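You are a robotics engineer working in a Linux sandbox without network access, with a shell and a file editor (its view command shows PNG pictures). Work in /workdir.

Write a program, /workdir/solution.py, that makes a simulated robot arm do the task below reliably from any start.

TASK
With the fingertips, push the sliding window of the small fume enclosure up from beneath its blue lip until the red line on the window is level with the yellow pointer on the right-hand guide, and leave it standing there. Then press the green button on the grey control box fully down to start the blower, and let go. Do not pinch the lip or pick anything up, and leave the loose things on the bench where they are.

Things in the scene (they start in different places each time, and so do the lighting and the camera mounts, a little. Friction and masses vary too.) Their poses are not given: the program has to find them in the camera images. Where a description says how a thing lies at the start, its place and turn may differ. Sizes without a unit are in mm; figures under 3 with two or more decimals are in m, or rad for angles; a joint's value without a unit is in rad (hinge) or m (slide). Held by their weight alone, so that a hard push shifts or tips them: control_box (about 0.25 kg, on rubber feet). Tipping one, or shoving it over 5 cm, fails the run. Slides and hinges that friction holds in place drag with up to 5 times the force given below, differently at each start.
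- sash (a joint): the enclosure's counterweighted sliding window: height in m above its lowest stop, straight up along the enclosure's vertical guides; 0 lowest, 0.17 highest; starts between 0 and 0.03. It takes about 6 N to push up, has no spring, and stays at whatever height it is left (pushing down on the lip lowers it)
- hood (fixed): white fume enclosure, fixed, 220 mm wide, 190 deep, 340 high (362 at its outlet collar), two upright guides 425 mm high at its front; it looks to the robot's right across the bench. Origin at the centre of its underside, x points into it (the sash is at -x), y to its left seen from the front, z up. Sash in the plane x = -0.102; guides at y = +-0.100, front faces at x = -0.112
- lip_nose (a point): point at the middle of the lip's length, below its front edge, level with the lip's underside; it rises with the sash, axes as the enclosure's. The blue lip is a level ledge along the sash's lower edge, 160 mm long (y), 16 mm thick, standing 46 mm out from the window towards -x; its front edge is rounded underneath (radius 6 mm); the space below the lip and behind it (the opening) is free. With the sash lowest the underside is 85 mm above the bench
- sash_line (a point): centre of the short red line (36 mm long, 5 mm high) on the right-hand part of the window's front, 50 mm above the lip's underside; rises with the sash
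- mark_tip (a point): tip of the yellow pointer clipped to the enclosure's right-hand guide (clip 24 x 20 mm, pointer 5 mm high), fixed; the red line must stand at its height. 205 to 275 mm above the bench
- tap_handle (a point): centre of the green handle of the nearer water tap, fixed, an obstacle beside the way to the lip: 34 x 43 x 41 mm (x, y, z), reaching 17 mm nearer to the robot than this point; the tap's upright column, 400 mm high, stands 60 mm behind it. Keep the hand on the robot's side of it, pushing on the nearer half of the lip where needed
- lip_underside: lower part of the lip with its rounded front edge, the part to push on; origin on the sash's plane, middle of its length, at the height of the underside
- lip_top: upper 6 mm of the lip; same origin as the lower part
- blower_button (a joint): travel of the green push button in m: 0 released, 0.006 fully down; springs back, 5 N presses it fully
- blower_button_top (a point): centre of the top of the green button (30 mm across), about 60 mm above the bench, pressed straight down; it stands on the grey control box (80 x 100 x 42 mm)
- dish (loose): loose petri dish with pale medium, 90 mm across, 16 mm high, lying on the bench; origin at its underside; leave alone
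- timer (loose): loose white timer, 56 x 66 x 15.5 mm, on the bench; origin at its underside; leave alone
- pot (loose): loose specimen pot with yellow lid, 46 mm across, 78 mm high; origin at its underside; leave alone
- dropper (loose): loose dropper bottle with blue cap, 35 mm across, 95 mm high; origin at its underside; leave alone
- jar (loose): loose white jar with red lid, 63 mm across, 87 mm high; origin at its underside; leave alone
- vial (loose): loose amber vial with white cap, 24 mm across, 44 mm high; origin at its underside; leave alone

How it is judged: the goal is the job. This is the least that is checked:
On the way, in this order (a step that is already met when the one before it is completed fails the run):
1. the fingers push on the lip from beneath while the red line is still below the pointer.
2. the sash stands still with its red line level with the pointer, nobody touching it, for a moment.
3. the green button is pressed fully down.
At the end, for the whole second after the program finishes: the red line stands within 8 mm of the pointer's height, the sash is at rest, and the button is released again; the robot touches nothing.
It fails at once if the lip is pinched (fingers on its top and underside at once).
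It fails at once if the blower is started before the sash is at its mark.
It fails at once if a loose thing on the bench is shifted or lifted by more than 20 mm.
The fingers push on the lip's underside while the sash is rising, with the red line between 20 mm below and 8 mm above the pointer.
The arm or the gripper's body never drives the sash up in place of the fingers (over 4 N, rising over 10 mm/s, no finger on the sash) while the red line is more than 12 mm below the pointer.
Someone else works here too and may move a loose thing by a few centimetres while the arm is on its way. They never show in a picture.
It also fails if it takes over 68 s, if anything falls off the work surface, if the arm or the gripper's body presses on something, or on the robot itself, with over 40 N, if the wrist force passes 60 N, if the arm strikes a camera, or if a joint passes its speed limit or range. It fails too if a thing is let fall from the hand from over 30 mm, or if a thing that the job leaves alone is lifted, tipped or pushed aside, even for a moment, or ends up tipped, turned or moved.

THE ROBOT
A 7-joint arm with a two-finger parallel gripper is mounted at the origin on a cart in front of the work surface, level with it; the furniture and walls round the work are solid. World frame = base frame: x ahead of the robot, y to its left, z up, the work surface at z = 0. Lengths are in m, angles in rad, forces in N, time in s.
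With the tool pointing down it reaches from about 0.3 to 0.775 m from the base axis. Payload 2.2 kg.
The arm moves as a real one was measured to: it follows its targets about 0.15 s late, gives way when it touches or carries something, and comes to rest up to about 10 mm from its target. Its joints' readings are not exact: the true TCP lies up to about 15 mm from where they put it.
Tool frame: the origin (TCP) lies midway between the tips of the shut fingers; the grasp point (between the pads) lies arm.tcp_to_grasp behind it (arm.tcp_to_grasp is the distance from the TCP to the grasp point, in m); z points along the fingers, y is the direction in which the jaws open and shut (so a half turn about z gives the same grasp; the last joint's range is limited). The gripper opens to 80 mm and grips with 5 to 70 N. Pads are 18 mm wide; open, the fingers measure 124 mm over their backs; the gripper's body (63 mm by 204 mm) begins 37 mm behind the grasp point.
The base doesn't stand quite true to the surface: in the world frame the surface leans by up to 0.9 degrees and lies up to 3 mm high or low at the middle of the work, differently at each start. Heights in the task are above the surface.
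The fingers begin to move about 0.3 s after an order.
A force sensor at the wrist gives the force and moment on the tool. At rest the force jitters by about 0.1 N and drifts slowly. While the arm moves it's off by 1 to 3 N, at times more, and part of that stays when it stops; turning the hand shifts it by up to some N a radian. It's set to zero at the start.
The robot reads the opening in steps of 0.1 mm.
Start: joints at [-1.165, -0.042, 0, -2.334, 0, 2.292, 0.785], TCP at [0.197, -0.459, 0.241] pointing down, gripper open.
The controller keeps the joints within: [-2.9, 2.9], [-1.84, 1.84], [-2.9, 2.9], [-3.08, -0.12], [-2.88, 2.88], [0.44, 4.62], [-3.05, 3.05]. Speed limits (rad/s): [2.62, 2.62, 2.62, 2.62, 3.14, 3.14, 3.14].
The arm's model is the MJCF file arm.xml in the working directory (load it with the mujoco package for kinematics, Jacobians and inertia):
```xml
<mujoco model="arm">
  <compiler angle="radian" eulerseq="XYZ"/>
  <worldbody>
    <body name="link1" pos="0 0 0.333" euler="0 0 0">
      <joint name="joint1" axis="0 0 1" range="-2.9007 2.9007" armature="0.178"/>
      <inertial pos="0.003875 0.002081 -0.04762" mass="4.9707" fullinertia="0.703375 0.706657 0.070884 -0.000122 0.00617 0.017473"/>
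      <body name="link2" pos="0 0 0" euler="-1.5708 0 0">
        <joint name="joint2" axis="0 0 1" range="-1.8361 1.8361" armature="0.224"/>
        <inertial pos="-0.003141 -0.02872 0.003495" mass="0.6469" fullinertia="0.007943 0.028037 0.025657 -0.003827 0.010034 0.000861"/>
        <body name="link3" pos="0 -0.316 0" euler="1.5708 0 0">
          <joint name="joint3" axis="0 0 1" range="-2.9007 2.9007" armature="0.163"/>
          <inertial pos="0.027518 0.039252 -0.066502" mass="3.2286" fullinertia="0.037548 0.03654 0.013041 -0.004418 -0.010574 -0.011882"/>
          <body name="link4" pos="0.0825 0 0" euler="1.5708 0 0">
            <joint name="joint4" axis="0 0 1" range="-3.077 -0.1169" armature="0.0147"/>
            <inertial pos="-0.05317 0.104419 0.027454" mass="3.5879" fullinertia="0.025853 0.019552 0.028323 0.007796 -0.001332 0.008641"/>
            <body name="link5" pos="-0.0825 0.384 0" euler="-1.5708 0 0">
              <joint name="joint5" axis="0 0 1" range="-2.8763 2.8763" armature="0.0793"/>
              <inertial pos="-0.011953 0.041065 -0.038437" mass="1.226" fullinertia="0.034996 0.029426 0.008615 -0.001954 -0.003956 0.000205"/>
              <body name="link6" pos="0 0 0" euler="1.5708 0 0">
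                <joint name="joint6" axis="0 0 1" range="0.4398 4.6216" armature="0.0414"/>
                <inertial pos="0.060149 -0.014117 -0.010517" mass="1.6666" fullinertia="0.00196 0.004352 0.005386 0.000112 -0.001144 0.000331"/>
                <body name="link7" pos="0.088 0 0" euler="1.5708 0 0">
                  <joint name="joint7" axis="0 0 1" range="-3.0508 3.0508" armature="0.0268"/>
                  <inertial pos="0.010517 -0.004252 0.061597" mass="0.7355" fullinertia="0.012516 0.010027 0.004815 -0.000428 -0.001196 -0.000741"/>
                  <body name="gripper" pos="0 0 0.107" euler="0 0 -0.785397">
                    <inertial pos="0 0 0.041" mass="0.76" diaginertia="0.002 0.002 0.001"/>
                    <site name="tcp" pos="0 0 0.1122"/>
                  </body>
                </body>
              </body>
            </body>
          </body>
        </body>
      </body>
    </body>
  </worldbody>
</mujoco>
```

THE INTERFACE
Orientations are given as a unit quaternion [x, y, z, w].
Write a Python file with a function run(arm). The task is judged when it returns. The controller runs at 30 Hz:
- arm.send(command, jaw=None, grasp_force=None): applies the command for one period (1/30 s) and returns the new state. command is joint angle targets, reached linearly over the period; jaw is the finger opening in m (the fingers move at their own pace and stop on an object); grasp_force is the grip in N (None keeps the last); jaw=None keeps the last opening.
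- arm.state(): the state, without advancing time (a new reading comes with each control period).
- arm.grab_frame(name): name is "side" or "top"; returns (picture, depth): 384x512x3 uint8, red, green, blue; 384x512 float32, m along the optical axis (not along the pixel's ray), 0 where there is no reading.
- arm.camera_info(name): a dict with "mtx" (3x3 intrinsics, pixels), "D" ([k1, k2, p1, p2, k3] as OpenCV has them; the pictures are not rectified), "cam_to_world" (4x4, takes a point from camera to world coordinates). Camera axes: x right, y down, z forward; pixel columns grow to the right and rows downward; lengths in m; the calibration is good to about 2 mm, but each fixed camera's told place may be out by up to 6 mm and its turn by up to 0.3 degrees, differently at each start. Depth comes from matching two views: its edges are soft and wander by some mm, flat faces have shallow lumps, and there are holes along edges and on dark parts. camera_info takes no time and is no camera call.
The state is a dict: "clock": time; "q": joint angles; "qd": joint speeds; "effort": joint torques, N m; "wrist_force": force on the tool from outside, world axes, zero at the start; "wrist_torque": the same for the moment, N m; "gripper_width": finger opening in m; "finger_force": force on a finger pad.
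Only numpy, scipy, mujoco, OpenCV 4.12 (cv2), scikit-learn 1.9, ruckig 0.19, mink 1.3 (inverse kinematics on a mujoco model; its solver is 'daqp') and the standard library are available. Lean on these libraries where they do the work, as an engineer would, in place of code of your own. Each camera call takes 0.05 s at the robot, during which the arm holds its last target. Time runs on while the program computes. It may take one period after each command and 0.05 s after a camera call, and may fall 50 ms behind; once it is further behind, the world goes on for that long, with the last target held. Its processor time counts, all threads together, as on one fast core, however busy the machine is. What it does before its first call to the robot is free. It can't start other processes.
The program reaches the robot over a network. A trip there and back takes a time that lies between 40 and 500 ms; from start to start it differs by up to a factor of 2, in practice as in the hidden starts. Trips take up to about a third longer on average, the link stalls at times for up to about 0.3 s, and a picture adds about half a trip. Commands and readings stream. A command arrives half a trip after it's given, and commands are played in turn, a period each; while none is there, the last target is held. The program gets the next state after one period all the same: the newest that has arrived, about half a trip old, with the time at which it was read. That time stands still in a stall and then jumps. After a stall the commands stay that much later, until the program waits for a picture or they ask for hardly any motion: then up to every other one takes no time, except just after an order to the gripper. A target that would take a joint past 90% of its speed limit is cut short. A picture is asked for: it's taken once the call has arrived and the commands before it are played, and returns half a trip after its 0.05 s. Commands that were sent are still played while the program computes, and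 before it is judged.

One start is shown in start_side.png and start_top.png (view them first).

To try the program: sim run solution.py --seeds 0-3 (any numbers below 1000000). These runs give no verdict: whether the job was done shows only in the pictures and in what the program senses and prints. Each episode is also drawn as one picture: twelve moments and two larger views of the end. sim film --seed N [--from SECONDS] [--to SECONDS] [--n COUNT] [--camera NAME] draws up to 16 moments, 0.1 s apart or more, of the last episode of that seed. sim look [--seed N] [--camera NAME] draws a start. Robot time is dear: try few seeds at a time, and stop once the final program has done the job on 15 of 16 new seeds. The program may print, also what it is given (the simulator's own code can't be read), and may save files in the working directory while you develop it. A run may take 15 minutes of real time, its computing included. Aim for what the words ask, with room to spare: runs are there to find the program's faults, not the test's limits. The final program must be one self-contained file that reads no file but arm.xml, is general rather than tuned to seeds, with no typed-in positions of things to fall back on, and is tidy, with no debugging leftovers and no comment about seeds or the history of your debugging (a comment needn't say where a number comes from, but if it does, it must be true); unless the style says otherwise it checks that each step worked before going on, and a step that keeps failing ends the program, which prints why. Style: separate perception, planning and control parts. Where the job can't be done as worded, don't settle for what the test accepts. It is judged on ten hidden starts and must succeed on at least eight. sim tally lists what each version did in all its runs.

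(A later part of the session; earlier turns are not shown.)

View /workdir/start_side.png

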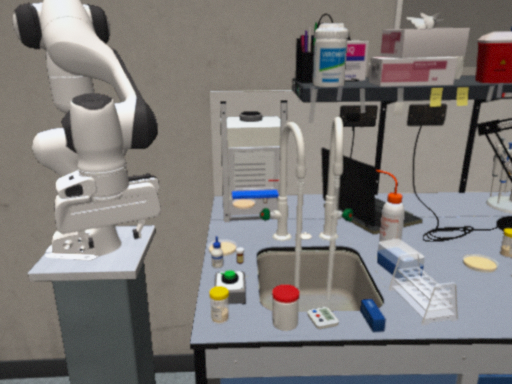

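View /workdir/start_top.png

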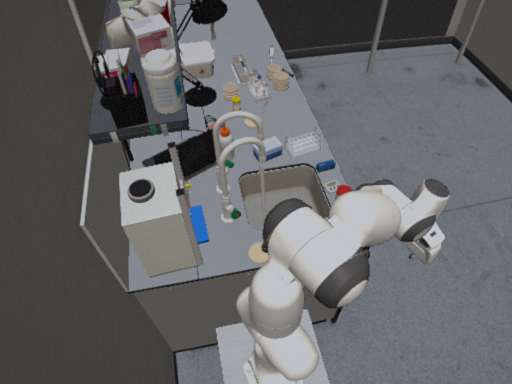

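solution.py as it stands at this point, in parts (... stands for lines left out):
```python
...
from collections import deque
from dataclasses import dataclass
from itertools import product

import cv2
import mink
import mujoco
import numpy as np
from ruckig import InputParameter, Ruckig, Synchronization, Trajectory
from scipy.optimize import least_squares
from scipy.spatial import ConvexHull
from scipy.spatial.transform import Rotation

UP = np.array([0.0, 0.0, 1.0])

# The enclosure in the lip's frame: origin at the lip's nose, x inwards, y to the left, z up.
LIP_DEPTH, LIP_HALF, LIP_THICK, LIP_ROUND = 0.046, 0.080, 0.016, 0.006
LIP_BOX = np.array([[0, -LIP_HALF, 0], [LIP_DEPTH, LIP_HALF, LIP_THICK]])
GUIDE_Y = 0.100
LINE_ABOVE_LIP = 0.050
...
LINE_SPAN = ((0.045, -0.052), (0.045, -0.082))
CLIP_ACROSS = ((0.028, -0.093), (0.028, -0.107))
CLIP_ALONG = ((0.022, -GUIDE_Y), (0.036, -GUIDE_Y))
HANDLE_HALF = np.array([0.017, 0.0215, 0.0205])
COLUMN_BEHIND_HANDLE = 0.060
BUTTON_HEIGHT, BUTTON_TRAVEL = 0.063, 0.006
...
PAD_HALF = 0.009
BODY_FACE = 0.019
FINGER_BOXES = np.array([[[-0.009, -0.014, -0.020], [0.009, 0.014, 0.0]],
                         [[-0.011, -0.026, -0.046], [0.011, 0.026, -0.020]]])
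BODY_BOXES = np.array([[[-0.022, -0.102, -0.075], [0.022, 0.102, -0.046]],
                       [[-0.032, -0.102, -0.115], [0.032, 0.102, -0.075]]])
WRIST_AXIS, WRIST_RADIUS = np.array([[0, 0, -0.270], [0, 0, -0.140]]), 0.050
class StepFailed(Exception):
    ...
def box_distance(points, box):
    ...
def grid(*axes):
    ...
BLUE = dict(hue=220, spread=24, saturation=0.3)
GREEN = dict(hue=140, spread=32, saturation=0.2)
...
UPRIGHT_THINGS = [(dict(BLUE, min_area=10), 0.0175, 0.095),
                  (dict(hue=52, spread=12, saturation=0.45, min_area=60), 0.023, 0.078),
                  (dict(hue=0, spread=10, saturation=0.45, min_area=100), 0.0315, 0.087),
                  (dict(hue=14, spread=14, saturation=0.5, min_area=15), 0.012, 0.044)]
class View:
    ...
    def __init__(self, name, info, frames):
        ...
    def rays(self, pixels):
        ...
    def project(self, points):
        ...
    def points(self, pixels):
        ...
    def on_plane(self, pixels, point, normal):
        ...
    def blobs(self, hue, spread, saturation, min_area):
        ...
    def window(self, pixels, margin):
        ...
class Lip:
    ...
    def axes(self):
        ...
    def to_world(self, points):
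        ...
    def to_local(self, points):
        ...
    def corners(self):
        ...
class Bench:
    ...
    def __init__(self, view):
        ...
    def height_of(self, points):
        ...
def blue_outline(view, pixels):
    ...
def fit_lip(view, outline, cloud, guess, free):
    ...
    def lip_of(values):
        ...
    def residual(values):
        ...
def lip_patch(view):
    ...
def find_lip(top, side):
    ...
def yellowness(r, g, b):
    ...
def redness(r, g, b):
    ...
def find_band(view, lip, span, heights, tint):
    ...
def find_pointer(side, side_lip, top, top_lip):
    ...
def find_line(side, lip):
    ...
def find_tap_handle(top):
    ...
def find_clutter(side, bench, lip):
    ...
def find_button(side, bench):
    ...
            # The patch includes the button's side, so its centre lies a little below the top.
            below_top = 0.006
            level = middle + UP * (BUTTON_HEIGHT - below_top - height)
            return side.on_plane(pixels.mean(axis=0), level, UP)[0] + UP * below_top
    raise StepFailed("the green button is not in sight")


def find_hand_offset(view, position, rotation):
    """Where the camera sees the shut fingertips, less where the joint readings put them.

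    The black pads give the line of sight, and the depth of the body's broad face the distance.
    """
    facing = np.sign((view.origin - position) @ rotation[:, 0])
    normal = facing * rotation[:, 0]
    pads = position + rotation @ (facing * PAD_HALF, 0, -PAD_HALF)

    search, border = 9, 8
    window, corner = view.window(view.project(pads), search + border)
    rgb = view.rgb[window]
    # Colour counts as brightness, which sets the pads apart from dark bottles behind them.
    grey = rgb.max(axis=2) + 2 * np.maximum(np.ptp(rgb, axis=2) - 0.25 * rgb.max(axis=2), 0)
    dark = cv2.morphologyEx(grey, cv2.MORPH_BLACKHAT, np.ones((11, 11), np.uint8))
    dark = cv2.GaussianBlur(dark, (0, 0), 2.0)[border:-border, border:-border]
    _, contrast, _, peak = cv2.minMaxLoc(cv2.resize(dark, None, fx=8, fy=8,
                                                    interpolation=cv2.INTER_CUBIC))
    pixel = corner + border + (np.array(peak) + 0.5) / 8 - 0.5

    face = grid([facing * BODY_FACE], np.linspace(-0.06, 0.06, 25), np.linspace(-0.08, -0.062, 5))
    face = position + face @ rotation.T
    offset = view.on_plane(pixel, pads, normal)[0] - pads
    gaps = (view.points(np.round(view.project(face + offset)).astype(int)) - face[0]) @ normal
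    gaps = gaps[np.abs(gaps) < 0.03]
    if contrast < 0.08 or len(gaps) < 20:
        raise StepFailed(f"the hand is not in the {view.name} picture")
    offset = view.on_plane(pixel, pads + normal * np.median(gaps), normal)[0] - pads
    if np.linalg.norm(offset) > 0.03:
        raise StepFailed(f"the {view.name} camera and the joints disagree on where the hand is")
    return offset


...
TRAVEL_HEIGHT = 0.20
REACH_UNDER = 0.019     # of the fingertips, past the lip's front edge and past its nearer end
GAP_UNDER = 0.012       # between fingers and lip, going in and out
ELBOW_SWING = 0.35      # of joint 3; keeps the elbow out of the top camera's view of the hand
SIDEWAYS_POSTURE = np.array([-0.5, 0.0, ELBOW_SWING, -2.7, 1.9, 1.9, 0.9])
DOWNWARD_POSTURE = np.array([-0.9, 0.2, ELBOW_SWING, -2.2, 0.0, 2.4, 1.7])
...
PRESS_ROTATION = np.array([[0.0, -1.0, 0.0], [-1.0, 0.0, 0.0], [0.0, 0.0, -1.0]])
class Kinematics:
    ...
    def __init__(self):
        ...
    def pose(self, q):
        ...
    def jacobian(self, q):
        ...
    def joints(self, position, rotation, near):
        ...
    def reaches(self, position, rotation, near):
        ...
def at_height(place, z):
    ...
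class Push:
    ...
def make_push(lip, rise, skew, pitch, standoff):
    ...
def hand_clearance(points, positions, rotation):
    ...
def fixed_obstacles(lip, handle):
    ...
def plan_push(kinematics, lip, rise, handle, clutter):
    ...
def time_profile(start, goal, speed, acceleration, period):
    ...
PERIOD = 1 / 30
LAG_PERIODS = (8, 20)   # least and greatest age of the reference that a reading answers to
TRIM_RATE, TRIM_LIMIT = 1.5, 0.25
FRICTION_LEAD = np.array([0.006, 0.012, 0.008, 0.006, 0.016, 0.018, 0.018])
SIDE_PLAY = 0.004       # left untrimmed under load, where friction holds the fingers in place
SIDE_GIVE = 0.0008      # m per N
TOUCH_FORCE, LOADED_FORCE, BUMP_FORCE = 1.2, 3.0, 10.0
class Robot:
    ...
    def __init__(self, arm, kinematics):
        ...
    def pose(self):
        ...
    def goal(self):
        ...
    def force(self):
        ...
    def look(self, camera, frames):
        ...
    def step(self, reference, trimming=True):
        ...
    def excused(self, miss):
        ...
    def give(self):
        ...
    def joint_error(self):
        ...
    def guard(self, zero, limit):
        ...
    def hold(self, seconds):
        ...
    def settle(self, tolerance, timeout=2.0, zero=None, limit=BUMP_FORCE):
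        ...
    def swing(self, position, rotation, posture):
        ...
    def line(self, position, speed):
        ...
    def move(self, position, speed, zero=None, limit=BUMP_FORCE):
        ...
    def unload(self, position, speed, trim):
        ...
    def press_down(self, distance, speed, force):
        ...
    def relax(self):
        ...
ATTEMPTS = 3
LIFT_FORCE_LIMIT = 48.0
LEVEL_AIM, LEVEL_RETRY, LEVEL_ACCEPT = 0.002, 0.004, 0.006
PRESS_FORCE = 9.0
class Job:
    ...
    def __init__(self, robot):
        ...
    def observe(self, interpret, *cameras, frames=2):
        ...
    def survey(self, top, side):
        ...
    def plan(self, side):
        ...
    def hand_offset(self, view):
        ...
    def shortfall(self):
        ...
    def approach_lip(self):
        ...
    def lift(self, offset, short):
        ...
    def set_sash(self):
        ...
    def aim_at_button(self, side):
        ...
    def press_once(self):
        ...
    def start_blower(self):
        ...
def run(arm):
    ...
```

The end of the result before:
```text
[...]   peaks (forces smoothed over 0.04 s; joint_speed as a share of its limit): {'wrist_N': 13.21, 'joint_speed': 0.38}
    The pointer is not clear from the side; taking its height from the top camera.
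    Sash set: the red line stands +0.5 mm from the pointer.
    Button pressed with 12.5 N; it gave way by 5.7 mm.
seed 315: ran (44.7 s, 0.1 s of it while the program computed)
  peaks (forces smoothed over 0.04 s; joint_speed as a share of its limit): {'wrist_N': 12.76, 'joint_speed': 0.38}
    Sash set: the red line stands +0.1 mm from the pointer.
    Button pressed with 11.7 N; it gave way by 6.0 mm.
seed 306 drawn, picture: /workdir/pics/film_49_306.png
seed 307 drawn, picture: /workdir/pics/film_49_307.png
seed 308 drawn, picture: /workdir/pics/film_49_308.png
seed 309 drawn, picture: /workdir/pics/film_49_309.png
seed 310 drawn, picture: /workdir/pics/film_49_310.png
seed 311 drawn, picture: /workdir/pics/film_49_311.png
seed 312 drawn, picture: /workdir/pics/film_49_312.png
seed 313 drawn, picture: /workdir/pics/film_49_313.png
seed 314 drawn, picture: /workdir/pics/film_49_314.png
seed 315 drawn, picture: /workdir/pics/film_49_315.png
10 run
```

```bash
cd /workdir; sim film --seed 309 --from 30 --to 35 --n 9 | tee /tmp/o; cp $(grep -o '/workdir.*png' /tmp/o) pics/a.png
```

View /workdir/pics/a.png

View /workdir/pics/film_49_309.png

```text
picture: /workdir/pics/part_0_309.png
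```

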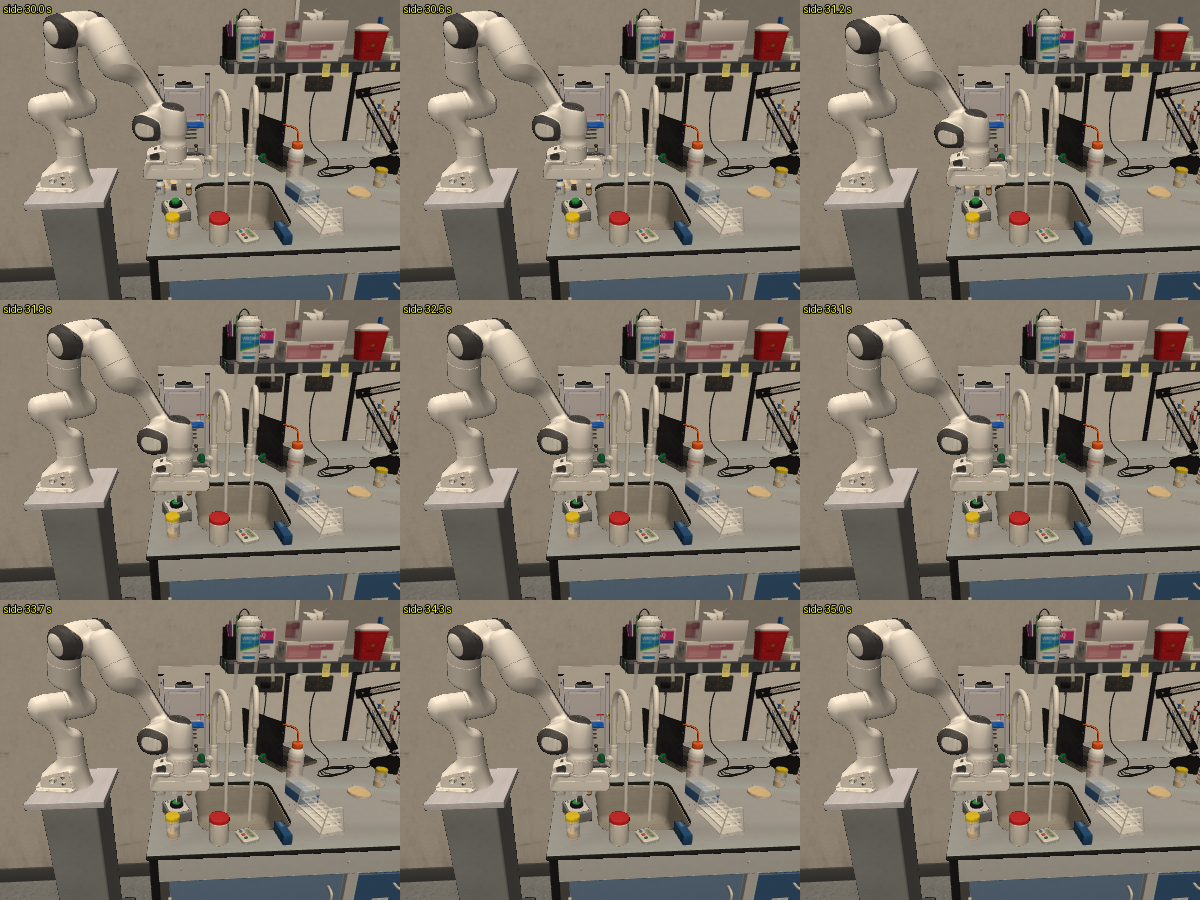

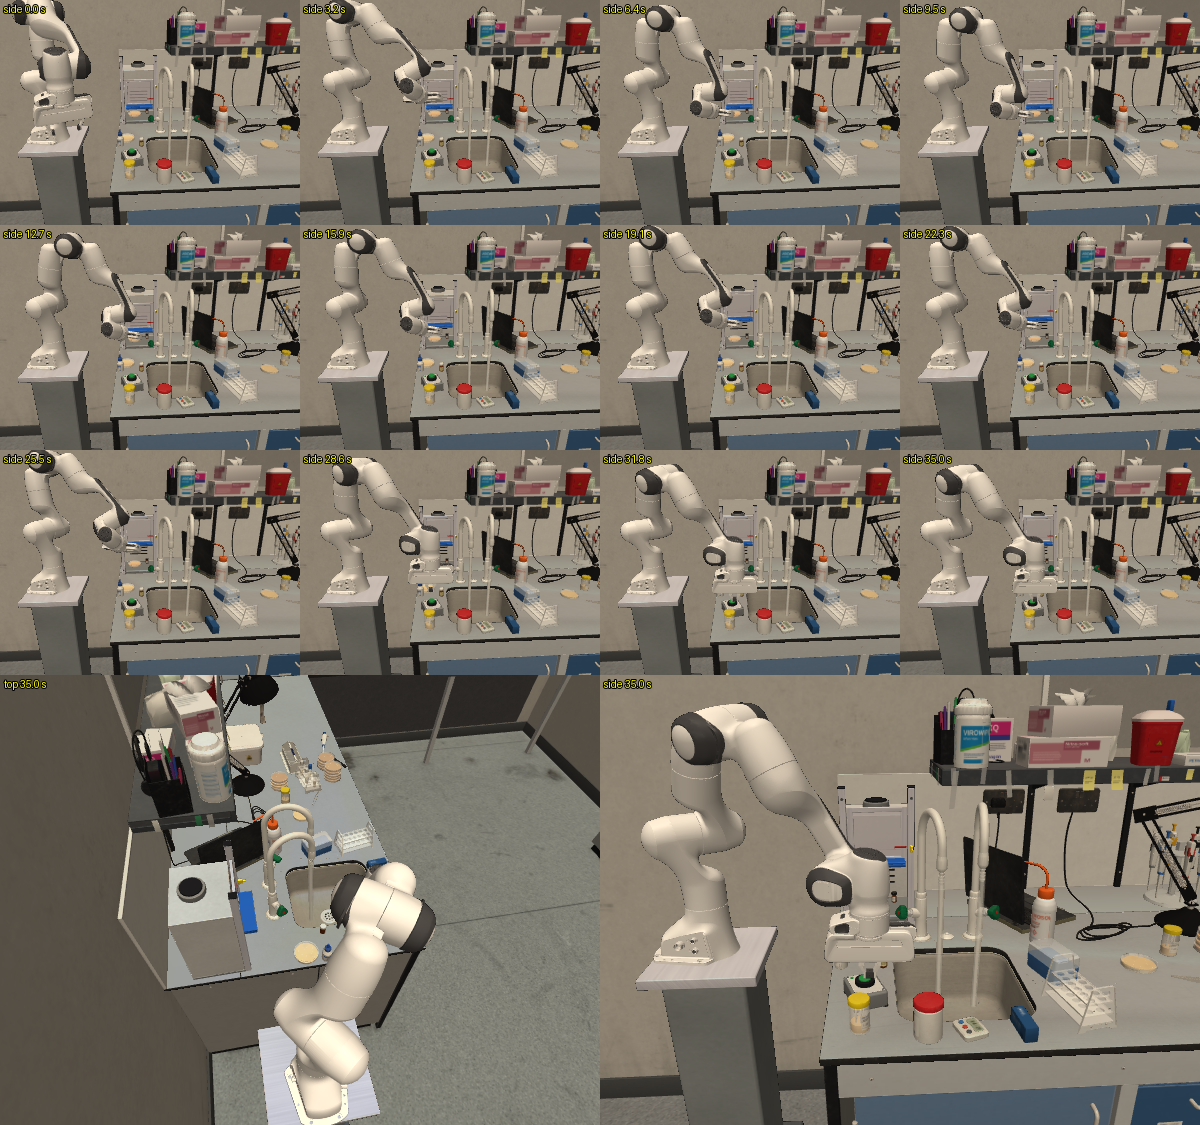

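```bash
cd /workdir; cat solution.py rec.py > dbg.py; sim run dbg.py --seeds 309 | tail -7; cat > v7.py <<'E'
from solution import *
import pickle,sys,glob,os
np.set_printoptions(precision=4,suppress=True,linewidth=200)
K=Kinematics();r={'top':[],'side':[]}
for n in sorted(glob.glob('data/r_*'),key=os.path.getmtime)[::-1]:
    info,fr,log=pickle.load(open(n,'rb'));G={};done=set()
    for c,f,s,k in fr:G.setdefault((k,c),[]).append((f,s))
    for (k,c),g in G.items():
        p,R=K.pose(g[-1][1]['q'])
        if k==0 or not(c=='top' or R[2,2]<-.9) or c in done:continue
        done.add(c)
        v=View(c,info[c],[f for f,_ in g]);off=find_hand_offset(v,p,R);o=v.project(p)[0].astype(int)-(25,25);print(n,c,off)
        im=cv2.resize((v.rgb[o[1]:o[1]+50,o[0]:o[0]+50,::-1]*255).astype(np.uint8),None,fx=6,fy=6,interpolation=2)
        f=np.sign((v.origin-p)@R[:,0])
        for x in v.project(p+off+np.r_[grid([f*.009],[-.008,.008],[0,-.018]),grid([f*.019],[-.04,0,.04],[-.046])]@R.T): cv2.circle(im,tuple(((x-o+.5)*6).astype(int).tolist()),2,(0,0,255),-1)
        r[c].append(im)
a=r['side'][:12]+r['top'][:12]
cv2.imwrite('pics/a.png',np.vstack([np.hstack(a[i:i+6]) for i in range(0,24,6)]))
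E
python v7.py
```

View /workdir/pics/a.png

```text
    Sash set: the red line stands +0.1 mm from the pointer.
    30.4 find_button [ 0.4272 -0.2735  0.0567] | tcp [ 0.4274 -0.2741  0.0975] F [0.3 0.2 0.1]
    30.4 find_hand_offset [-0.0212  0.0139  0.0158] | tcp [ 0.4274 -0.2741  0.0975] F [0.3 0.2 0.1]
    Stopped: the hand met an unexpected force of 10 N.
    data/r_71192.pkl
seed 309 drawn, picture: /workdir/pics/film_50_309.png
1 run
data/r_71192.pkl top [ 0.0055 -0.0059  0.0058]
data/r_71192.pkl side [-0.0211  0.0139  0.016 ]
data/r_4717.pkl top [-0.0057 -0.0174 -0.0029]
data/r_4717.pkl side [-0.0085  0.0028 -0.0044]
data/r_45058.pkl top [-0.0021 -0.0141  0.0013]
data/r_45058.pkl side [-0.0086  0.0059  0.0055]
data/r_85015.pkl top [-0.0004  0.0023  0.0062]
data/r_85015.pkl side [-0.0061  0.0083 -0.0037]
data/r_82299.pkl top [-0.009  -0.0014 -0.002 ]
data/r_82299.pkl side [-0.0054  0.0039 -0.005 ]
data/r_25259.pkl top [-0.011  -0.0044  0.0035]
data/r_25259.pkl side [-0.0058  0.0051  0.0074]
data/r_74599.pkl top [-0.0055 -0.0046  0.0002]
data/r_74599.pkl side [-0.002   0.0086  0.0012]
data/r_11551.pkl top [-0.0077 -0.0052 -0.0072]
data/r_11551.pkl side [-0.007   0.0008 -0.0026]
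data/r_74718.pkl top [-0.0058 -0.0089 -0.0019]
data/r_74718.pkl side [-0.0089  0.0045  0.0011]
data/r_77671.pkl top [-0.0003 -0.0083 -0.0011]
data/r_77671.pkl side [-0.0019  0.0056 -0.0057]
data/r_87104.pkl top [ 0.0006 -0.0049  0.0075]
data/r_87104.pkl side [-0.0038  0.0059  0.001 ]
data/r_35268.pkl top [-0.0061  0.0016 -0.0049]
data/r_35268.pkl side [-0.0026  0.0039 -0.0041]
```

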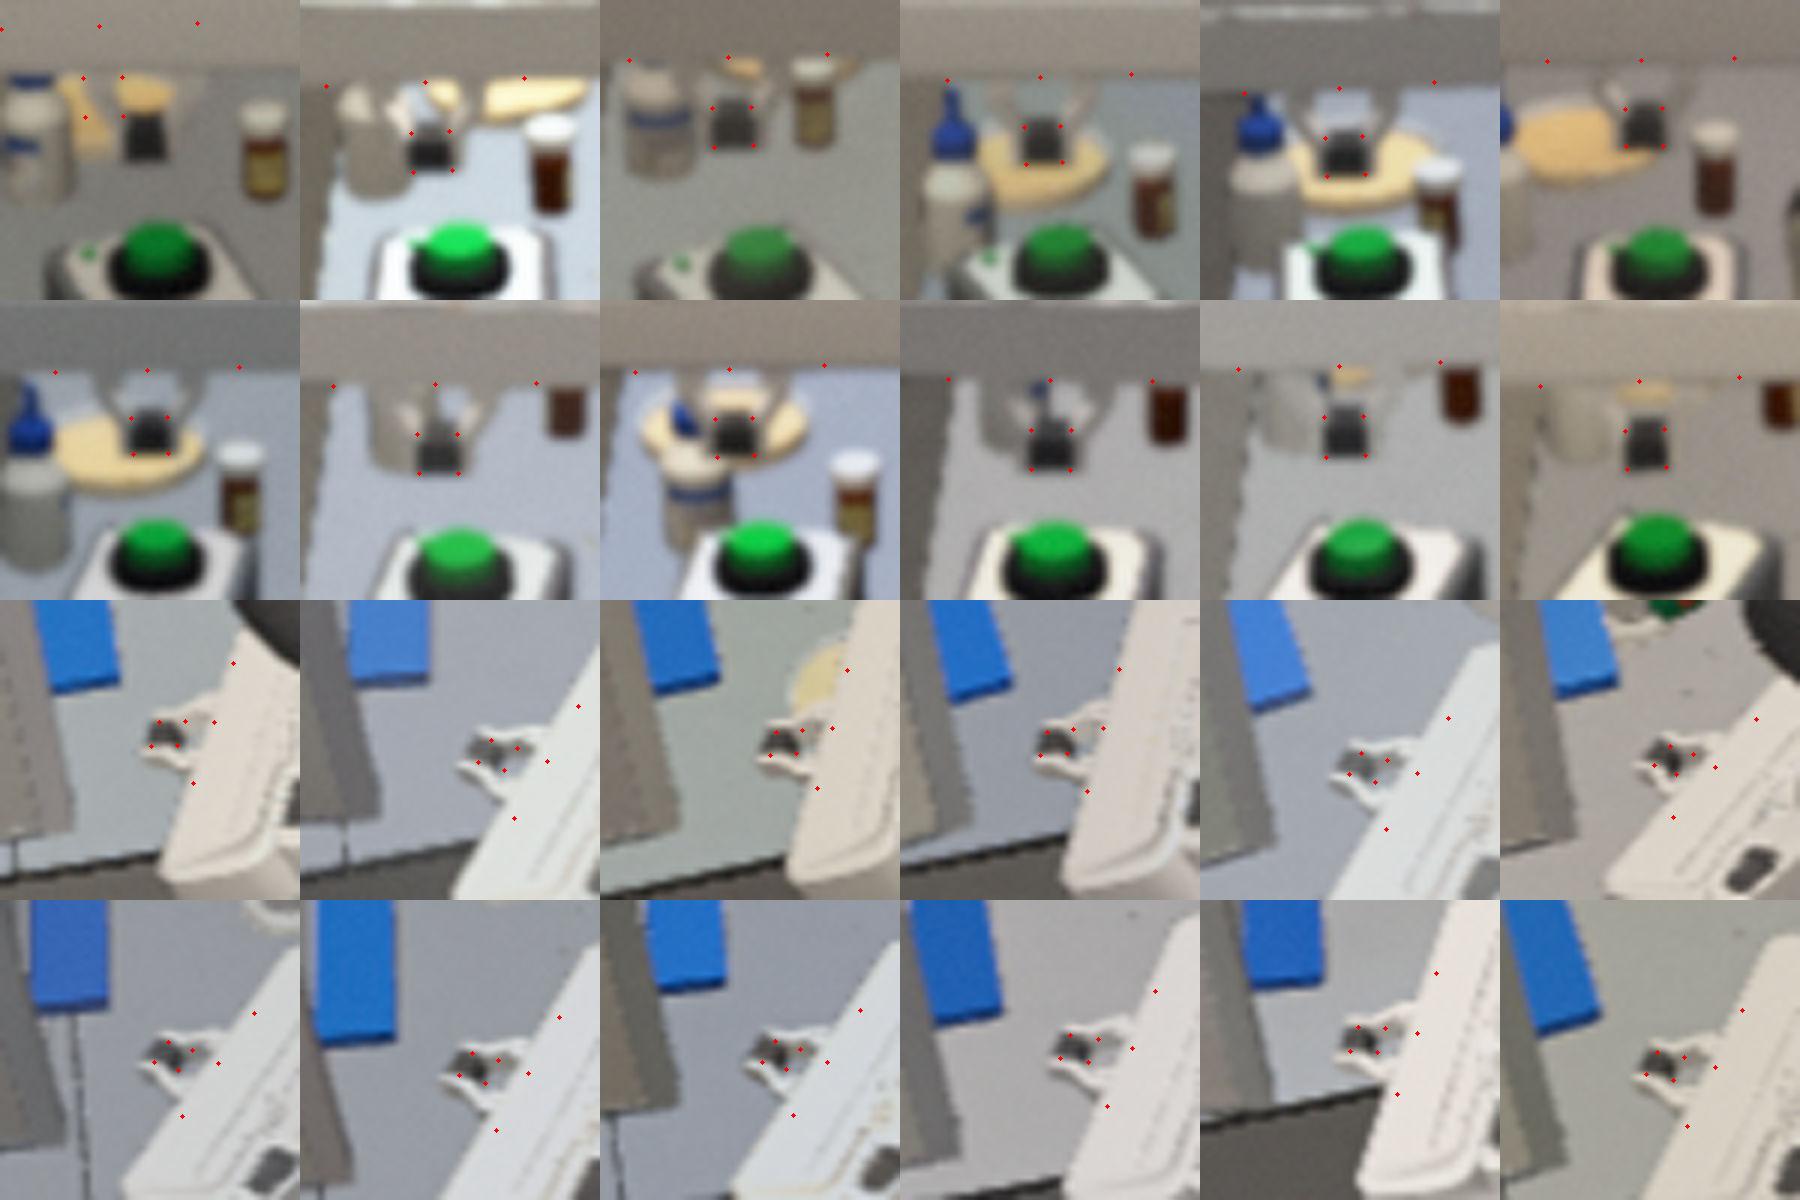

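```bash
cd /workdir; python - <<'E'
s=open('solution.py').read()
a="    dark = cv2.morphologyEx("
s=s.replace(a,"    # Without this cap, a grey finger in front of something bright would pass for dark.\n    grey = np.minimum(grey, np.median(grey))\n"+a)
s=s.replace("contrast < 0.08 or","contrast < 0.05 or")
open('solution.py','w').write(s)
t=s.replace("    pixel = corner + border","    d2=dark.copy();cv2.circle(d2,(peak[0]//8,peak[1]//8),6,0,-1);print('contrast %.3f next %.3f'%(contrast,d2.max()),end=' ')\n    pixel = corner + border")
open('soltmp.py','w').write(t)
E
sed 's/from solution/from soltmp/' v7.py > v8.py; python v8.py
```

```text
contrast 0.207 next 0.037 data/r_71192.pkl top [ 0.0059 -0.005   0.0055]
contrast 0.290 next 0.050 data/r_71192.pkl side [-0.0045  0.0128 -0.0043]
contrast 0.190 next 0.043 data/r_4717.pkl top [-0.0036 -0.0142 -0.0037]
contrast 0.438 next 0.133 data/r_4717.pkl side [-0.0089  0.0028 -0.0044]
contrast 0.197 next 0.047 data/r_45058.pkl top [-0.001  -0.0115  0.0005]
contrast 0.289 next 0.122 data/r_45058.pkl side [-0.0086  0.0059  0.0055]
contrast 0.197 next 0.048 data/r_85015.pkl top [-0.0005  0.0033  0.0058]
contrast 0.275 next 0.043 data/r_85015.pkl side [-0.0061  0.0083 -0.0025]
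contrast 0.165 next 0.049 data/r_82299.pkl top [-0.0068  0.0022 -0.0024]
contrast 0.301 next 0.059 data/r_82299.pkl side [-0.0054  0.0039 -0.005 ]
contrast 0.220 next 0.035 data/r_25259.pkl top [-0.0074 -0.0018  0.0019]
contrast 0.291 next 0.188 data/r_25259.pkl side [-0.0055  0.0051  0.0077]
contrast 0.182 next 0.034 data/r_74599.pkl top [-0.0046 -0.0033 -0.0001]
contrast 0.375 next 0.088 data/r_74599.pkl side [-0.002   0.0087  0.0023]
contrast 0.207 next 0.047 data/r_11551.pkl top [-0.0062 -0.0024 -0.0077]
contrast 0.424 next 0.197 data/r_11551.pkl side [-0.007   0.0008 -0.0026]
contrast 0.203 next 0.045 data/r_74718.pkl top [-0.0038 -0.0051 -0.0019]
contrast 0.407 next 0.247 data/r_74718.pkl side [-0.0086  0.0045  0.0008]
contrast 0.220 next 0.053 data/r_77671.pkl top [ 0.0003 -0.0057 -0.0013]
contrast 0.419 next 0.195 data/r_77671.pkl side [-0.0022  0.0055 -0.0057]
contrast 0.221 next 0.214 
Traceback (most recent call last):
  File "/workdir/v8.py", line 12, in <module>
    v=View(c,info[c],[f for f,_ in g]);off=find_hand_offset(v,p,R);o=v.project(p)[0].astype(int)-(25,25);print(n,c,off)
                                           ~~~~~~~~~~~~~~~~^^^^^^^
  File "/workdir/soltmp.py", line 364, in find_hand_offset
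    raise StepFailed(f"the {view.name} camera and the joints disagree on where the hand is")
soltmp.StepFailed: the top camera and the joints disagree on where the hand is
```

```bash
cd /workdir; python - <<'E'
s=open('solution.py').read()
a=s.index("    search, border = 9, 8");b=s.index("    face = grid([facing")
s=s[:a].rstrip('\n')+"\n    pixel, contrast = find_black_spot(view, view.project(pads))\n\n"+s[b:]
s=s.replace("def find_hand_offset",'''def find_black_spot(view, near):
    """Pixel and contrast of the best pad-sized spot that is darker than most of its surround."""
    search, border, zoom = 8, 8, 8
    window, corner = view.window(near, search + border)
    rgb = view.rgb[window]
    # Colour counts as brightness, which sets the pads apart from dark bottles behind them.
    grey = rgb.max(axis=2) + 2 * np.maximum(np.ptp(rgb, axis=2) - 0.25 * rgb.max(axis=2), 0)
    # Without this cap, a grey finger in front of something bright would pass for dark.
    grey = np.minimum(grey, np.median(grey))
    ring = np.abs(np.hypot(*np.mgrid[-6:7, -6:7]) - 5.5) < 0.7
    dark = percentile_filter(grey, 35, footprint=ring) - cv2.GaussianBlur(grey, (0, 0), 1.7)
    dark = cv2.GaussianBlur(dark, (0, 0), 1.0)[border:-border, border:-border]
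    _, contrast, _, peak = cv2.minMaxLoc(cv2.resize(dark, None, fx=zoom, fy=zoom,
                                                    interpolation=cv2.INTER_CUBIC))
    return corner + border + (np.array(peak) + 0.5) / zoom - 0.5, contrast


def find_hand_offset''')
s=s.replace("from scipy.optimize","from scipy.ndimage import percentile_filter\nfrom scipy.optimize")
open('solution.py','w').write(s)
t=s.replace("    return corner + border","    d2=dark.copy();cv2.circle(d2,(peak[0]//8,peak[1]//8),6,0,-1);print('contrast %.3f next %.3f'%(contrast,d2.max()),end=' ')\n    return corner + border")
open('soltmp.py','w').write(t)
E
python v8.py; python t2.py | grep -E '^[123] (low|btn)'
```

View /workdir/pics/a.png

```bash
cd /workdir; awk 'length>100' solution.py; sed -n '1,70p' solution.py; sed -n '/^# Control/,$p' solution.py
```

```text
contrast 0.202 next 0.026 data/r_71192.pkl top [ 0.0059 -0.005   0.0055]
contrast 0.266 next 0.044 data/r_71192.pkl side [-0.0045  0.0128 -0.0033]
contrast 0.184 next 0.042 data/r_4717.pkl top [-0.0021 -0.014  -0.0036]
contrast 0.302 next 0.032 data/r_4717.pkl side [-0.0076  0.0032 -0.004 ]
contrast 0.188 next 0.038 data/r_45058.pkl top [-0.0007 -0.0111  0.0003]
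contrast 0.191 next 0.037 data/r_45058.pkl side [-0.0071  0.006   0.0054]
contrast 0.191 next 0.035 data/r_85015.pkl top [0.     0.0032 0.0057]
contrast 0.272 next 0.033 data/r_85015.pkl side [-0.0061  0.0083 -0.0025]
contrast 0.159 next 0.049 data/r_82299.pkl top [-0.0058  0.002  -0.0025]
contrast 0.308 next 0.035 data/r_82299.pkl side [-0.0058  0.0039 -0.005 ]
contrast 0.221 next 0.029 data/r_25259.pkl top [-0.0078 -0.0022  0.0024]
contrast 0.255 next 0.114 data/r_25259.pkl side [-0.0058  0.0051  0.0081]
contrast 0.179 next 0.033 data/r_74599.pkl top [-0.0047 -0.0037  0.    ]
contrast 0.334 next 0.048 data/r_74599.pkl side [-0.002   0.0086  0.0027]
contrast 0.201 next 0.045 data/r_11551.pkl top [-0.0062 -0.0024 -0.0077]
contrast 0.254 next 0.050 data/r_11551.pkl side [-0.0058  0.0008 -0.0027]
contrast 0.191 next 0.041 data/r_74718.pkl top [-0.0022 -0.0053 -0.0021]
contrast 0.296 next 0.045 data/r_74718.pkl side [-0.0076  0.0045  0.0007]
contrast 0.204 next 0.044 data/r_77671.pkl top [ 0.0012 -0.0053 -0.0018]
contrast 0.254 next 0.043 data/r_77671.pkl side [-0.0004  0.0054 -0.0056]
contrast 0.225 next 0.208 1 low [-0.0039  0.0051 -0.0056]
1 btn [-0.0021  0.0035 -0.0039]
2 low [ 0.0007 -0.0023  0.007 ]
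2 btn [-0.0029  0.0056  0.0011]
3 low [ 0.0002 -0.0058 -0.0001]
3 btn [-0.0013  0.0059 -0.0058]
Traceback (most recent call last):
  File "/workdir/v8.py", line 12, in <module>
    v=View(c,info[c],[f for f,_ in g]);off=find_hand_offset(v,p,R);o=v.project(p)[0].astype(int)-(25,25);print(n,c,off)
                                           ~~~~~~~~~~~~~~~~^^^^^^^
  File "/workdir/soltmp.py", line 370, in find_hand_offset
    raise StepFailed(f"the {view.name} camera and the joints disagree on where the hand is")
soltmp.StepFailed: the top camera and the joints disagree on where the hand is
```

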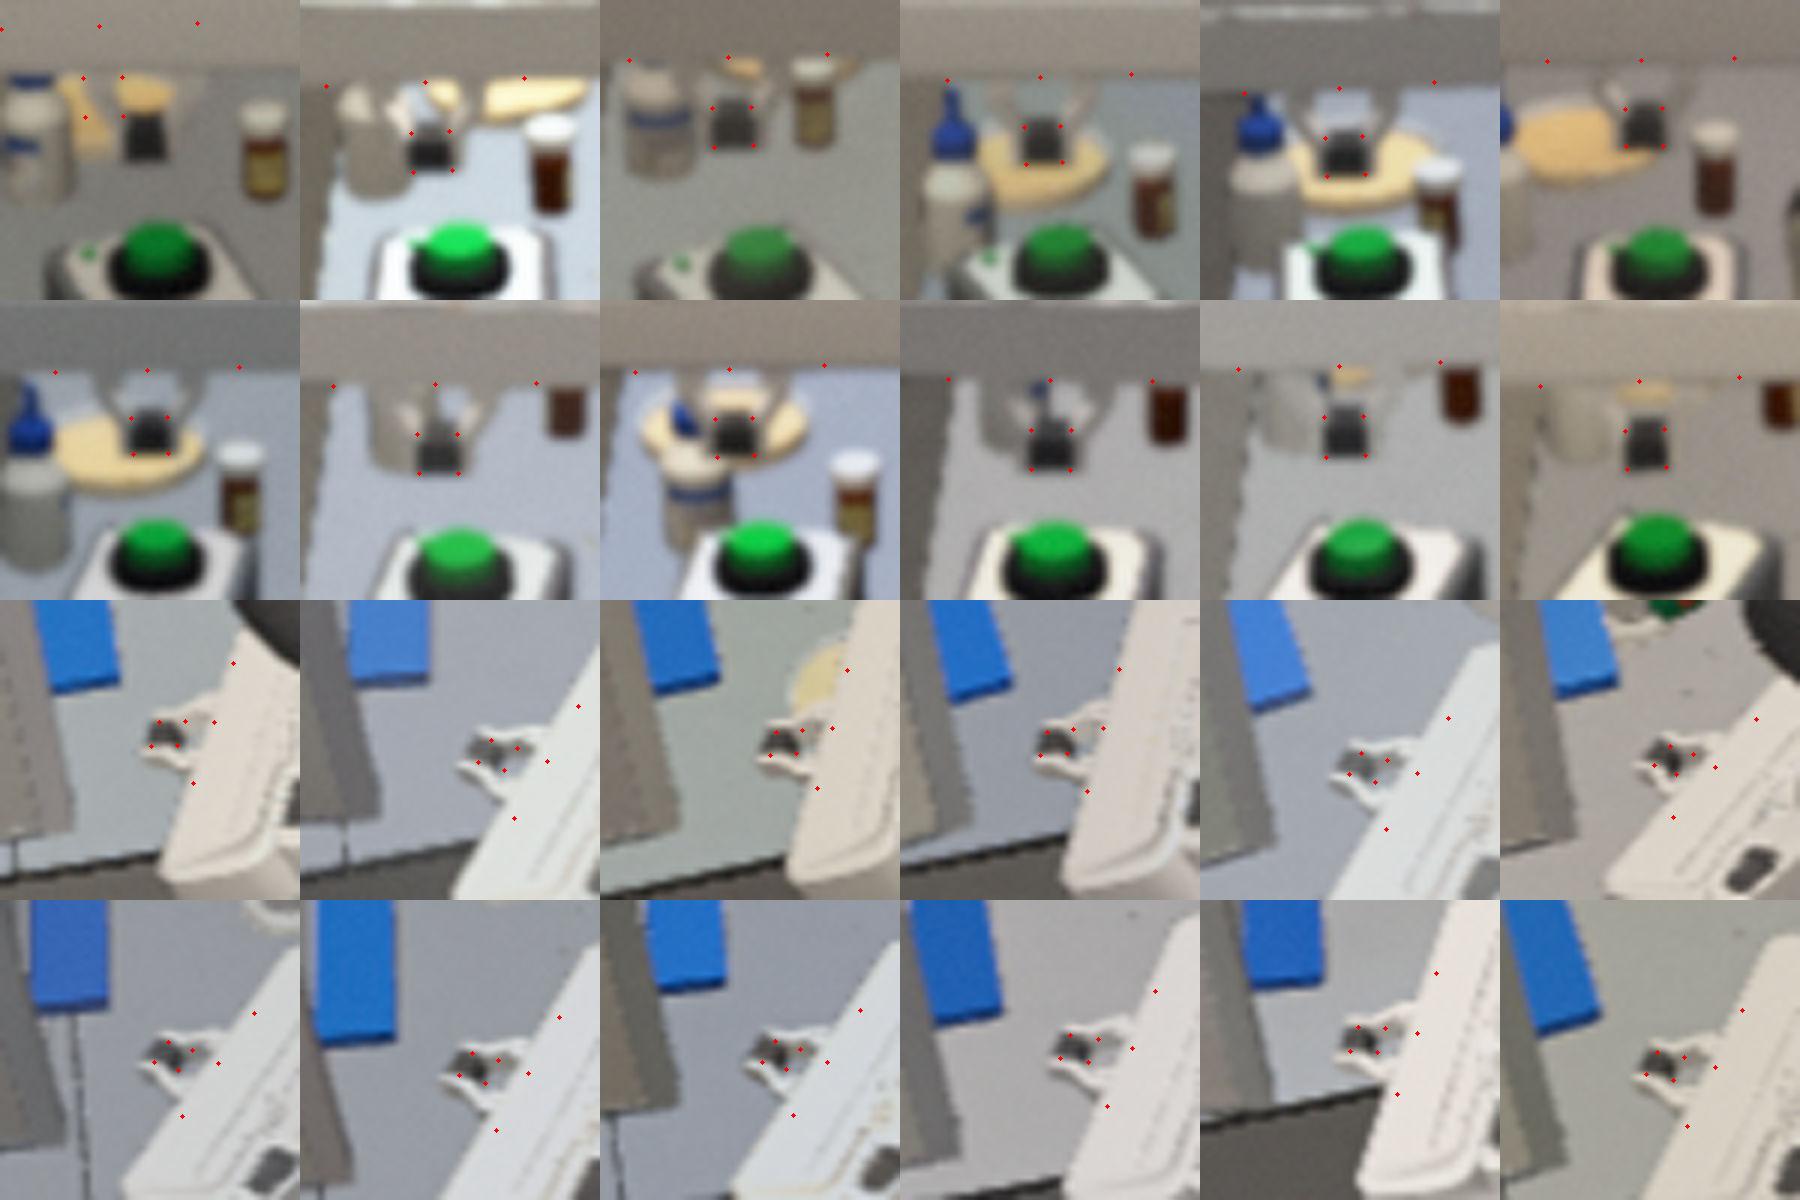

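```text
"""Raise the fume enclosure's sash to its mark with the fingertips, then start the blower.

The parts are perception (pictures to places), planning (places to hand poses), control (hand
poses to joint commands) and the job itself. Units are m, rad, N and s.

The hand and its target are always measured by the same camera, so that the errors of the
camera's mount and of the joint readings drop out.
"""
from collections import deque
from dataclasses import dataclass
from itertools import product

import cv2
import mink
import mujoco
import numpy as np
from ruckig import InputParameter, Ruckig, Synchronization, Trajectory
from scipy.ndimage import percentile_filter
from scipy.optimize import least_squares
from scipy.spatial import ConvexHull
from scipy.spatial.transform import Rotation

UP = np.array([0.0, 0.0, 1.0])

# The enclosure in the lip's frame: origin at the lip's nose, x inwards, y to the left, z up.
LIP_DEPTH, LIP_HALF, LIP_THICK, LIP_ROUND = 0.046, 0.080, 0.016, 0.006
LIP_BOX = np.array([[0, -LIP_HALF, 0], [LIP_DEPTH, LIP_HALF, LIP_THICK]])
GUIDE_Y = 0.100
LINE_ABOVE_LIP = 0.050
# Level spans, as the (x, y) of their ends, through the red line and through the pointer's clip.
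LINE_SPAN = ((0.045, -0.052), (0.045, -0.082))
CLIP_ACROSS = ((0.028, -0.093), (0.028, -0.107))
CLIP_ALONG = ((0.022, -GUIDE_Y), (0.036, -GUIDE_Y))

HANDLE_HALF = np.array([0.017, 0.0215, 0.0205])
COLUMN_BEHIND_HANDLE = 0.060
BUTTON_HEIGHT, BUTTON_TRAVEL = 0.063, 0.006

# The hand in the tool frame, fingers shut.
PAD_HALF = 0.009
BODY_FACE = 0.019
FINGER_BOXES = np.array([[[-0.009, -0.014, -0.020], [0.009, 0.014, 0.0]],
                         [[-0.011, -0.026, -0.046], [0.011, 0.026, -0.020]]])
BODY_BOXES = np.array([[[-0.022, -0.102, -0.075], [0.022, 0.102, -0.046]],
                       [[-0.032, -0.102, -0.115], [0.032, 0.102, -0.075]]])
WRIST_AXIS, WRIST_RADIUS = np.array([[0, 0, -0.270], [0, 0, -0.140]]), 0.050


class StepFailed(Exception):
    """A step of the job could not be done; the message says why."""


def box_distance(points, box):
    """Signed distance from points to a box given by its lowest and highest corner."""
    out = np.maximum(box[0] - points, points - box[1])
    return np.linalg.norm(np.maximum(out, 0), axis=-1) + np.minimum(out.max(axis=-1), 0)


def grid(*axes):
    return np.array(list(product(*axes)), float)


# ------------------------------------------------------------------------------------------------
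# Perception
# ------------------------------------------------------------------------------------------------

BLUE = dict(hue=220, spread=24, saturation=0.3)
GREEN = dict(hue=140, spread=32, saturation=0.2)
# Telling colour, radius and height of the dropper, the pot, the jar and the vial.
UPRIGHT_THINGS = [(dict(BLUE, min_area=10), 0.0175, 0.095),
# Control
# ------------------------------------------------------------------------------------------------

PERIOD = 1 / 30
LAG_PERIODS = (8, 20)   # least and greatest age of the reference that a reading answers to
TRIM_RATE, TRIM_LIMIT = 1.5, 0.25
FRICTION_LEAD = np.array([0.006, 0.012, 0.008, 0.006, 0.016, 0.018, 0.018])
SIDE_PLAY = 0.004       # left untrimmed under load, where friction holds the fingers in place
SIDE_GIVE = 0.0008      # m per N
TOUCH_FORCE, LOADED_FORCE, BUMP_FORCE = 1.2, 3.0, 10.0


class Robot:
    """Streams a joint reference, with a lead against friction and an integral trim against sag."""

    def __init__(self, arm, kinematics):
        self.arm, self.kinematics = arm, kinematics
        self.state = arm.state()
        self.reference = np.array(self.state["q"])
        self.history = deque([self.reference] * LAG_PERIODS[1], maxlen=LAG_PERIODS[1])
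        self.forces = deque([self.state["wrist_force"]], maxlen=3)
        self.lead, self.trim = np.zeros(7), np.zeros(7)
        self.lift_zero = None   # during a lift, the force reading from just before it

    @property
    def pose(self):
        return self.kinematics.pose(self.state["q"])

    @property
    def goal(self):
        return self.kinematics.pose(self.reference)[0]

    @property
    def force(self):
        return np.mean(self.forces, axis=0)

    def look(self, camera, frames):
        return View(camera, self.arm.camera_info(camera),
                    [self.arm.grab_frame(camera) for _ in range(frames)])

    def step(self, reference, trimming=True):
        self.lead = np.clip(self.lead + 2 * (reference - self.reference),
                            -FRICTION_LEAD, FRICTION_LEAD)
        self.reference = reference
        low, high = self.kinematics.model.jnt_range.T
        command = np.clip(reference + self.lead + self.trim, low + 0.02, high - 0.02)
        before, self.state = self.state, self.arm.send(command, jaw=0.0, grasp_force=40.0)
        if self.state["clock"] <= before["clock"]:
            return
        self.history.appendleft(reference)
        self.forces.append(self.state["wrist_force"])
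        if trimming:
            self.trim = np.clip(self.trim + TRIM_RATE * PERIOD * self.joint_error(),
                                -TRIM_LIMIT, TRIM_LIMIT)

    def excused(self, miss):
        """The part of a position error that lies within the sideways play of a lift."""
        play = 0.0 if self.lift_zero is None else SIDE_PLAY
        return np.r_[np.clip(miss[:2], -play, play), 0.0]

    def give(self):
        """How far to yield, sideways and inwards, lest the arm drag the fingers off the lip."""
        if self.lift_zero is None or (self.lift_zero - self.force)[2] < LOADED_FORCE:
            return np.zeros(3)
        load, jaws = self.force - self.lift_zero, self.pose[1][:, 1]
        inwards = np.cross(jaws, UP)
        return SIDE_GIVE * (jaws * (load @ jaws) + inwards * max(load @ inwards, 0.0))

    def joint_error(self):
        """The error to trim away: what the link's varying delay cannot explain."""
        q = self.state["q"]
        errors = np.array(self.history)[LAG_PERIODS[0]:] - q
        error = errors[np.linalg.norm(errors, axis=1).argmin()]
        jacobian = self.kinematics.jacobian(q)
        shift = self.give() - self.excused(jacobian[:3] @ error)
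        return error + np.linalg.pinv(jacobian)[:, :3] @ shift

    def guard(self, zero, limit):
        load = np.linalg.norm(self.force - zero)
        if load > limit:
            raise StepFailed(f"the hand met an unexpected force of {load:.0f} N")

    def hold(self, seconds):
        for _ in range(round(seconds / PERIOD)):
            self.step(self.reference, trimming=False)

    def settle(self, tolerance, timeout=2.0, zero=None, limit=BUMP_FORCE):
        """Trim until the tool rests within the tolerance of its goal, or the time is up."""
        zero = self.force if zero is None else zero
        goal, calm = self.goal, 0
        for _ in range(round(timeout / PERIOD)):
            self.step(self.reference)
            self.guard(zero, limit)
            miss = goal - self.pose[0]
            calm = calm + 1 if np.linalg.norm(miss - self.excused(miss)) < tolerance else 0
            if calm >= 4:
                break
        self.hold(0.2)

    def swing(self, position, rotation, posture):
        """Move in joint space, above everything on the bench."""
        goal = self.kinematics.joints(position, rotation, posture)
        zero = self.force
        for q in time_profile(self.reference, goal, 1.2, 2.0, PERIOD):
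            self.step(q, trimming=False)
            self.guard(zero, 2 * BUMP_FORCE)

    def line(self, position, speed):
        """Joint references along a straight line from the present goal."""
        start, rotation = self.kinematics.pose(self.reference)
        for point in time_profile(start, position, speed, 0.3, PERIOD):
            yield self.kinematics.joints(point, rotation, self.reference)

    def move(self, position, speed, zero=None, limit=BUMP_FORCE):
        zero = self.force if zero is None else zero
        for q in self.line(position, speed):
            self.step(q)
            self.guard(zero, limit)

    def unload(self, position, speed, trim):
        """Back away from a contact while fading the trim back to an unloaded value."""
        path = list(self.line(position, speed))
        for q, fading in zip(path, np.linspace(self.trim, trim, len(path))):
            self.trim = fading
            self.step(q, trimming=False)

    def press_down(self, distance, speed, force):
        """Go down until the tool bears the force; return the load and the travel under load."""
        zero, last_free = self.force, self.pose[0][2]
        for q in self.line(self.goal - UP * distance, speed):
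            self.step(q, trimming=False)
            load = (self.force - zero)[2]
            if load > force:
                break
            if load < TOUCH_FORCE:
                last_free = self.pose[0][2]
            self.guard(zero, 2 * force)
        self.hold(0.6)
        return (self.force - zero)[2], last_free - self.pose[0][2]

    def relax(self):
        """Stop pushing, by making the place where the arm is its target."""
        command = self.reference + self.lead + self.trim
        for q in time_profile(command, self.state["q"], 0.5, 2.0, PERIOD):
            self.arm.send(q)


# ------------------------------------------------------------------------------------------------
# The job
# ------------------------------------------------------------------------------------------------

ATTEMPTS = 3
LIFT_FORCE_LIMIT = 48.0
LEVEL_AIM, LEVEL_RETRY, LEVEL_ACCEPT = 0.002, 0.004, 0.006
PRESS_FORCE = 9.0


class Job:
    """Surveys the scene when made; `set_sash` and `start_blower` then do the work."""

    def __init__(self, robot):
        self.robot = robot
        self.observe(self.survey, "top", "side", frames=3)

    def observe(self, interpret, *cameras, frames=2):
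        """Interpret fresh pictures, looking again if they make no sense."""
        for remaining in reversed(range(ATTEMPTS)):
            try:
                return interpret(*(self.robot.look(camera, frames) for camera in cameras))
            except StepFailed:
                if not remaining:
                    raise

    def survey(self, top, side):
        self.bench = Bench(side)
        self.lip, self.side_lip = find_lip(top, side)
        self.pointer = find_pointer(side, self.side_lip, top, self.lip)
        self.handle = find_tap_handle(top)
        self.button = find_button(side, self.bench)
        self.plan(side)

    def plan(self, side):
        self.push = plan_push(self.robot.kinematics, self.lip, self.pointer - LINE_ABOVE_LIP,
                              self.handle, find_clutter(side, self.bench, self.side_lip))

    def hand_offset(self, view):
        return find_hand_offset(view, *self.robot.pose)

    def shortfall(self):
        """How far the red line is below the pointer."""
        return self.pointer - self.observe(lambda side: find_line(side, self.side_lip), "side")

    def approach_lip(self):
        """Bring the hand beside the lip; return its offset as the top camera sees it."""
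        robot = self.robot
        robot.swing(self.push.hover, self.push.rotation, SIDEWAYS_POSTURE)
        robot.hold(0.3)
        # A loose thing may have been moved meanwhile.
        self.observe(self.plan, "side")
        robot.swing(self.push.hover, self.push.rotation, SIDEWAYS_POSTURE)
        robot.move(self.push.standoff + UP * 0.005, 0.09)
        robot.settle(0.003)
        offset = self.observe(self.hand_offset, "top")
        robot.move(self.push.standoff - offset, 0.05)
        return offset

    def lift(self, offset, short):
        """Reach under the lip, push it up in measured stages and withdraw."""
        robot = self.robot
        under = self.push.under - offset + UP * (self.pointer - LINE_ABOVE_LIP - short)
        robot.move(at_height(robot.goal, under[2]), 0.05)
        robot.settle(0.003)
        robot.move(under, 0.04)
        robot.settle(0.002)

        zero, unloaded = robot.force, robot.trim
        robot.lift_zero = zero
        stroke = GAP_UNDER + min(0.018, short - 0.008)
        for _ in range(7):
            robot.move(at_height(under, robot.pose[0][2] + stroke), 0.04, zero, LIFT_FORCE_LIMIT)
            robot.settle(0.0015, 2.5, zero, LIFT_FORCE_LIMIT)
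            before, short = short, self.shortfall()
            if short < LEVEL_AIM:
                break
            unmoved = stroke > 0.025 and before - short < 0.002
            if unmoved and (zero - robot.force)[2] < LOADED_FORCE:
                raise StepFailed("the fingers missed the lip")
            stroke = short - 0.007 if short > 0.015 else short

        robot.unload(robot.goal - UP * GAP_UNDER, 0.015, unloaded)
        robot.settle(0.003, zero=zero, limit=LIFT_FORCE_LIMIT)
        robot.lift_zero = None
        robot.move(at_height(self.push.out - offset, robot.goal[2]), 0.06)
        robot.hold(0.5)

    def set_sash(self):
        short = self.shortfall()
        offset = self.approach_lip()
        for _ in range(ATTEMPTS):
            self.lift(offset, short)
            short = self.shortfall()
            if short < LEVEL_RETRY:
                break
        if abs(short) > LEVEL_ACCEPT:
            raise StepFailed(f"the red line stands {-1000 * short:+.1f} mm from the pointer")
        print(f"Sash set: the red line stands {-1000 * short:+.1f} mm from the pointer.")

    def aim_at_button(self, side):
        """The button's top, in terms of the joint readings."""
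        return find_button(side, self.bench) - self.hand_offset(side)

    def press_once(self):
        """Press and let go; return whether the button went down to its stop."""
        robot = self.robot
        robot.move(self.button + UP * 0.04, 0.1)
        robot.settle(0.003)
        target = self.observe(self.aim_at_button, "side", frames=3)
        robot.move(target + UP * 0.012, 0.04)
        robot.settle(0.0015)
        load, travel = robot.press_down(0.055, 0.015, PRESS_FORCE)
        robot.unload(target + UP * 0.025, 0.06, robot.trim)
        print(f"Button pressed with {load:.1f} N; it gave way by {1000 * travel:.1f} mm.")
        return load > 0.8 * PRESS_FORCE and travel > BUTTON_TRAVEL / 2

    def start_blower(self):
        robot = self.robot
        robot.move(at_height(robot.goal, max(robot.goal[2], TRAVEL_HEIGHT)), 0.12)
        robot.swing(at_height(self.button, TRAVEL_HEIGHT), PRESS_ROTATION, DOWNWARD_POSTURE)
        pressed = any(self.press_once() for _ in range(2))
        robot.move(robot.goal + UP * 0.08, 0.12)
        robot.hold(0.5)
        if not pressed:
            raise StepFailed("the button did not go fully down")


def run(arm):
    robot = Robot(arm, Kinematics())
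    try:
        job = Job(robot)
        job.set_sash()
        job.start_blower()
    except StepFailed as failure:
        robot.relax()
        print(f"Stopped: {failure}.")
```

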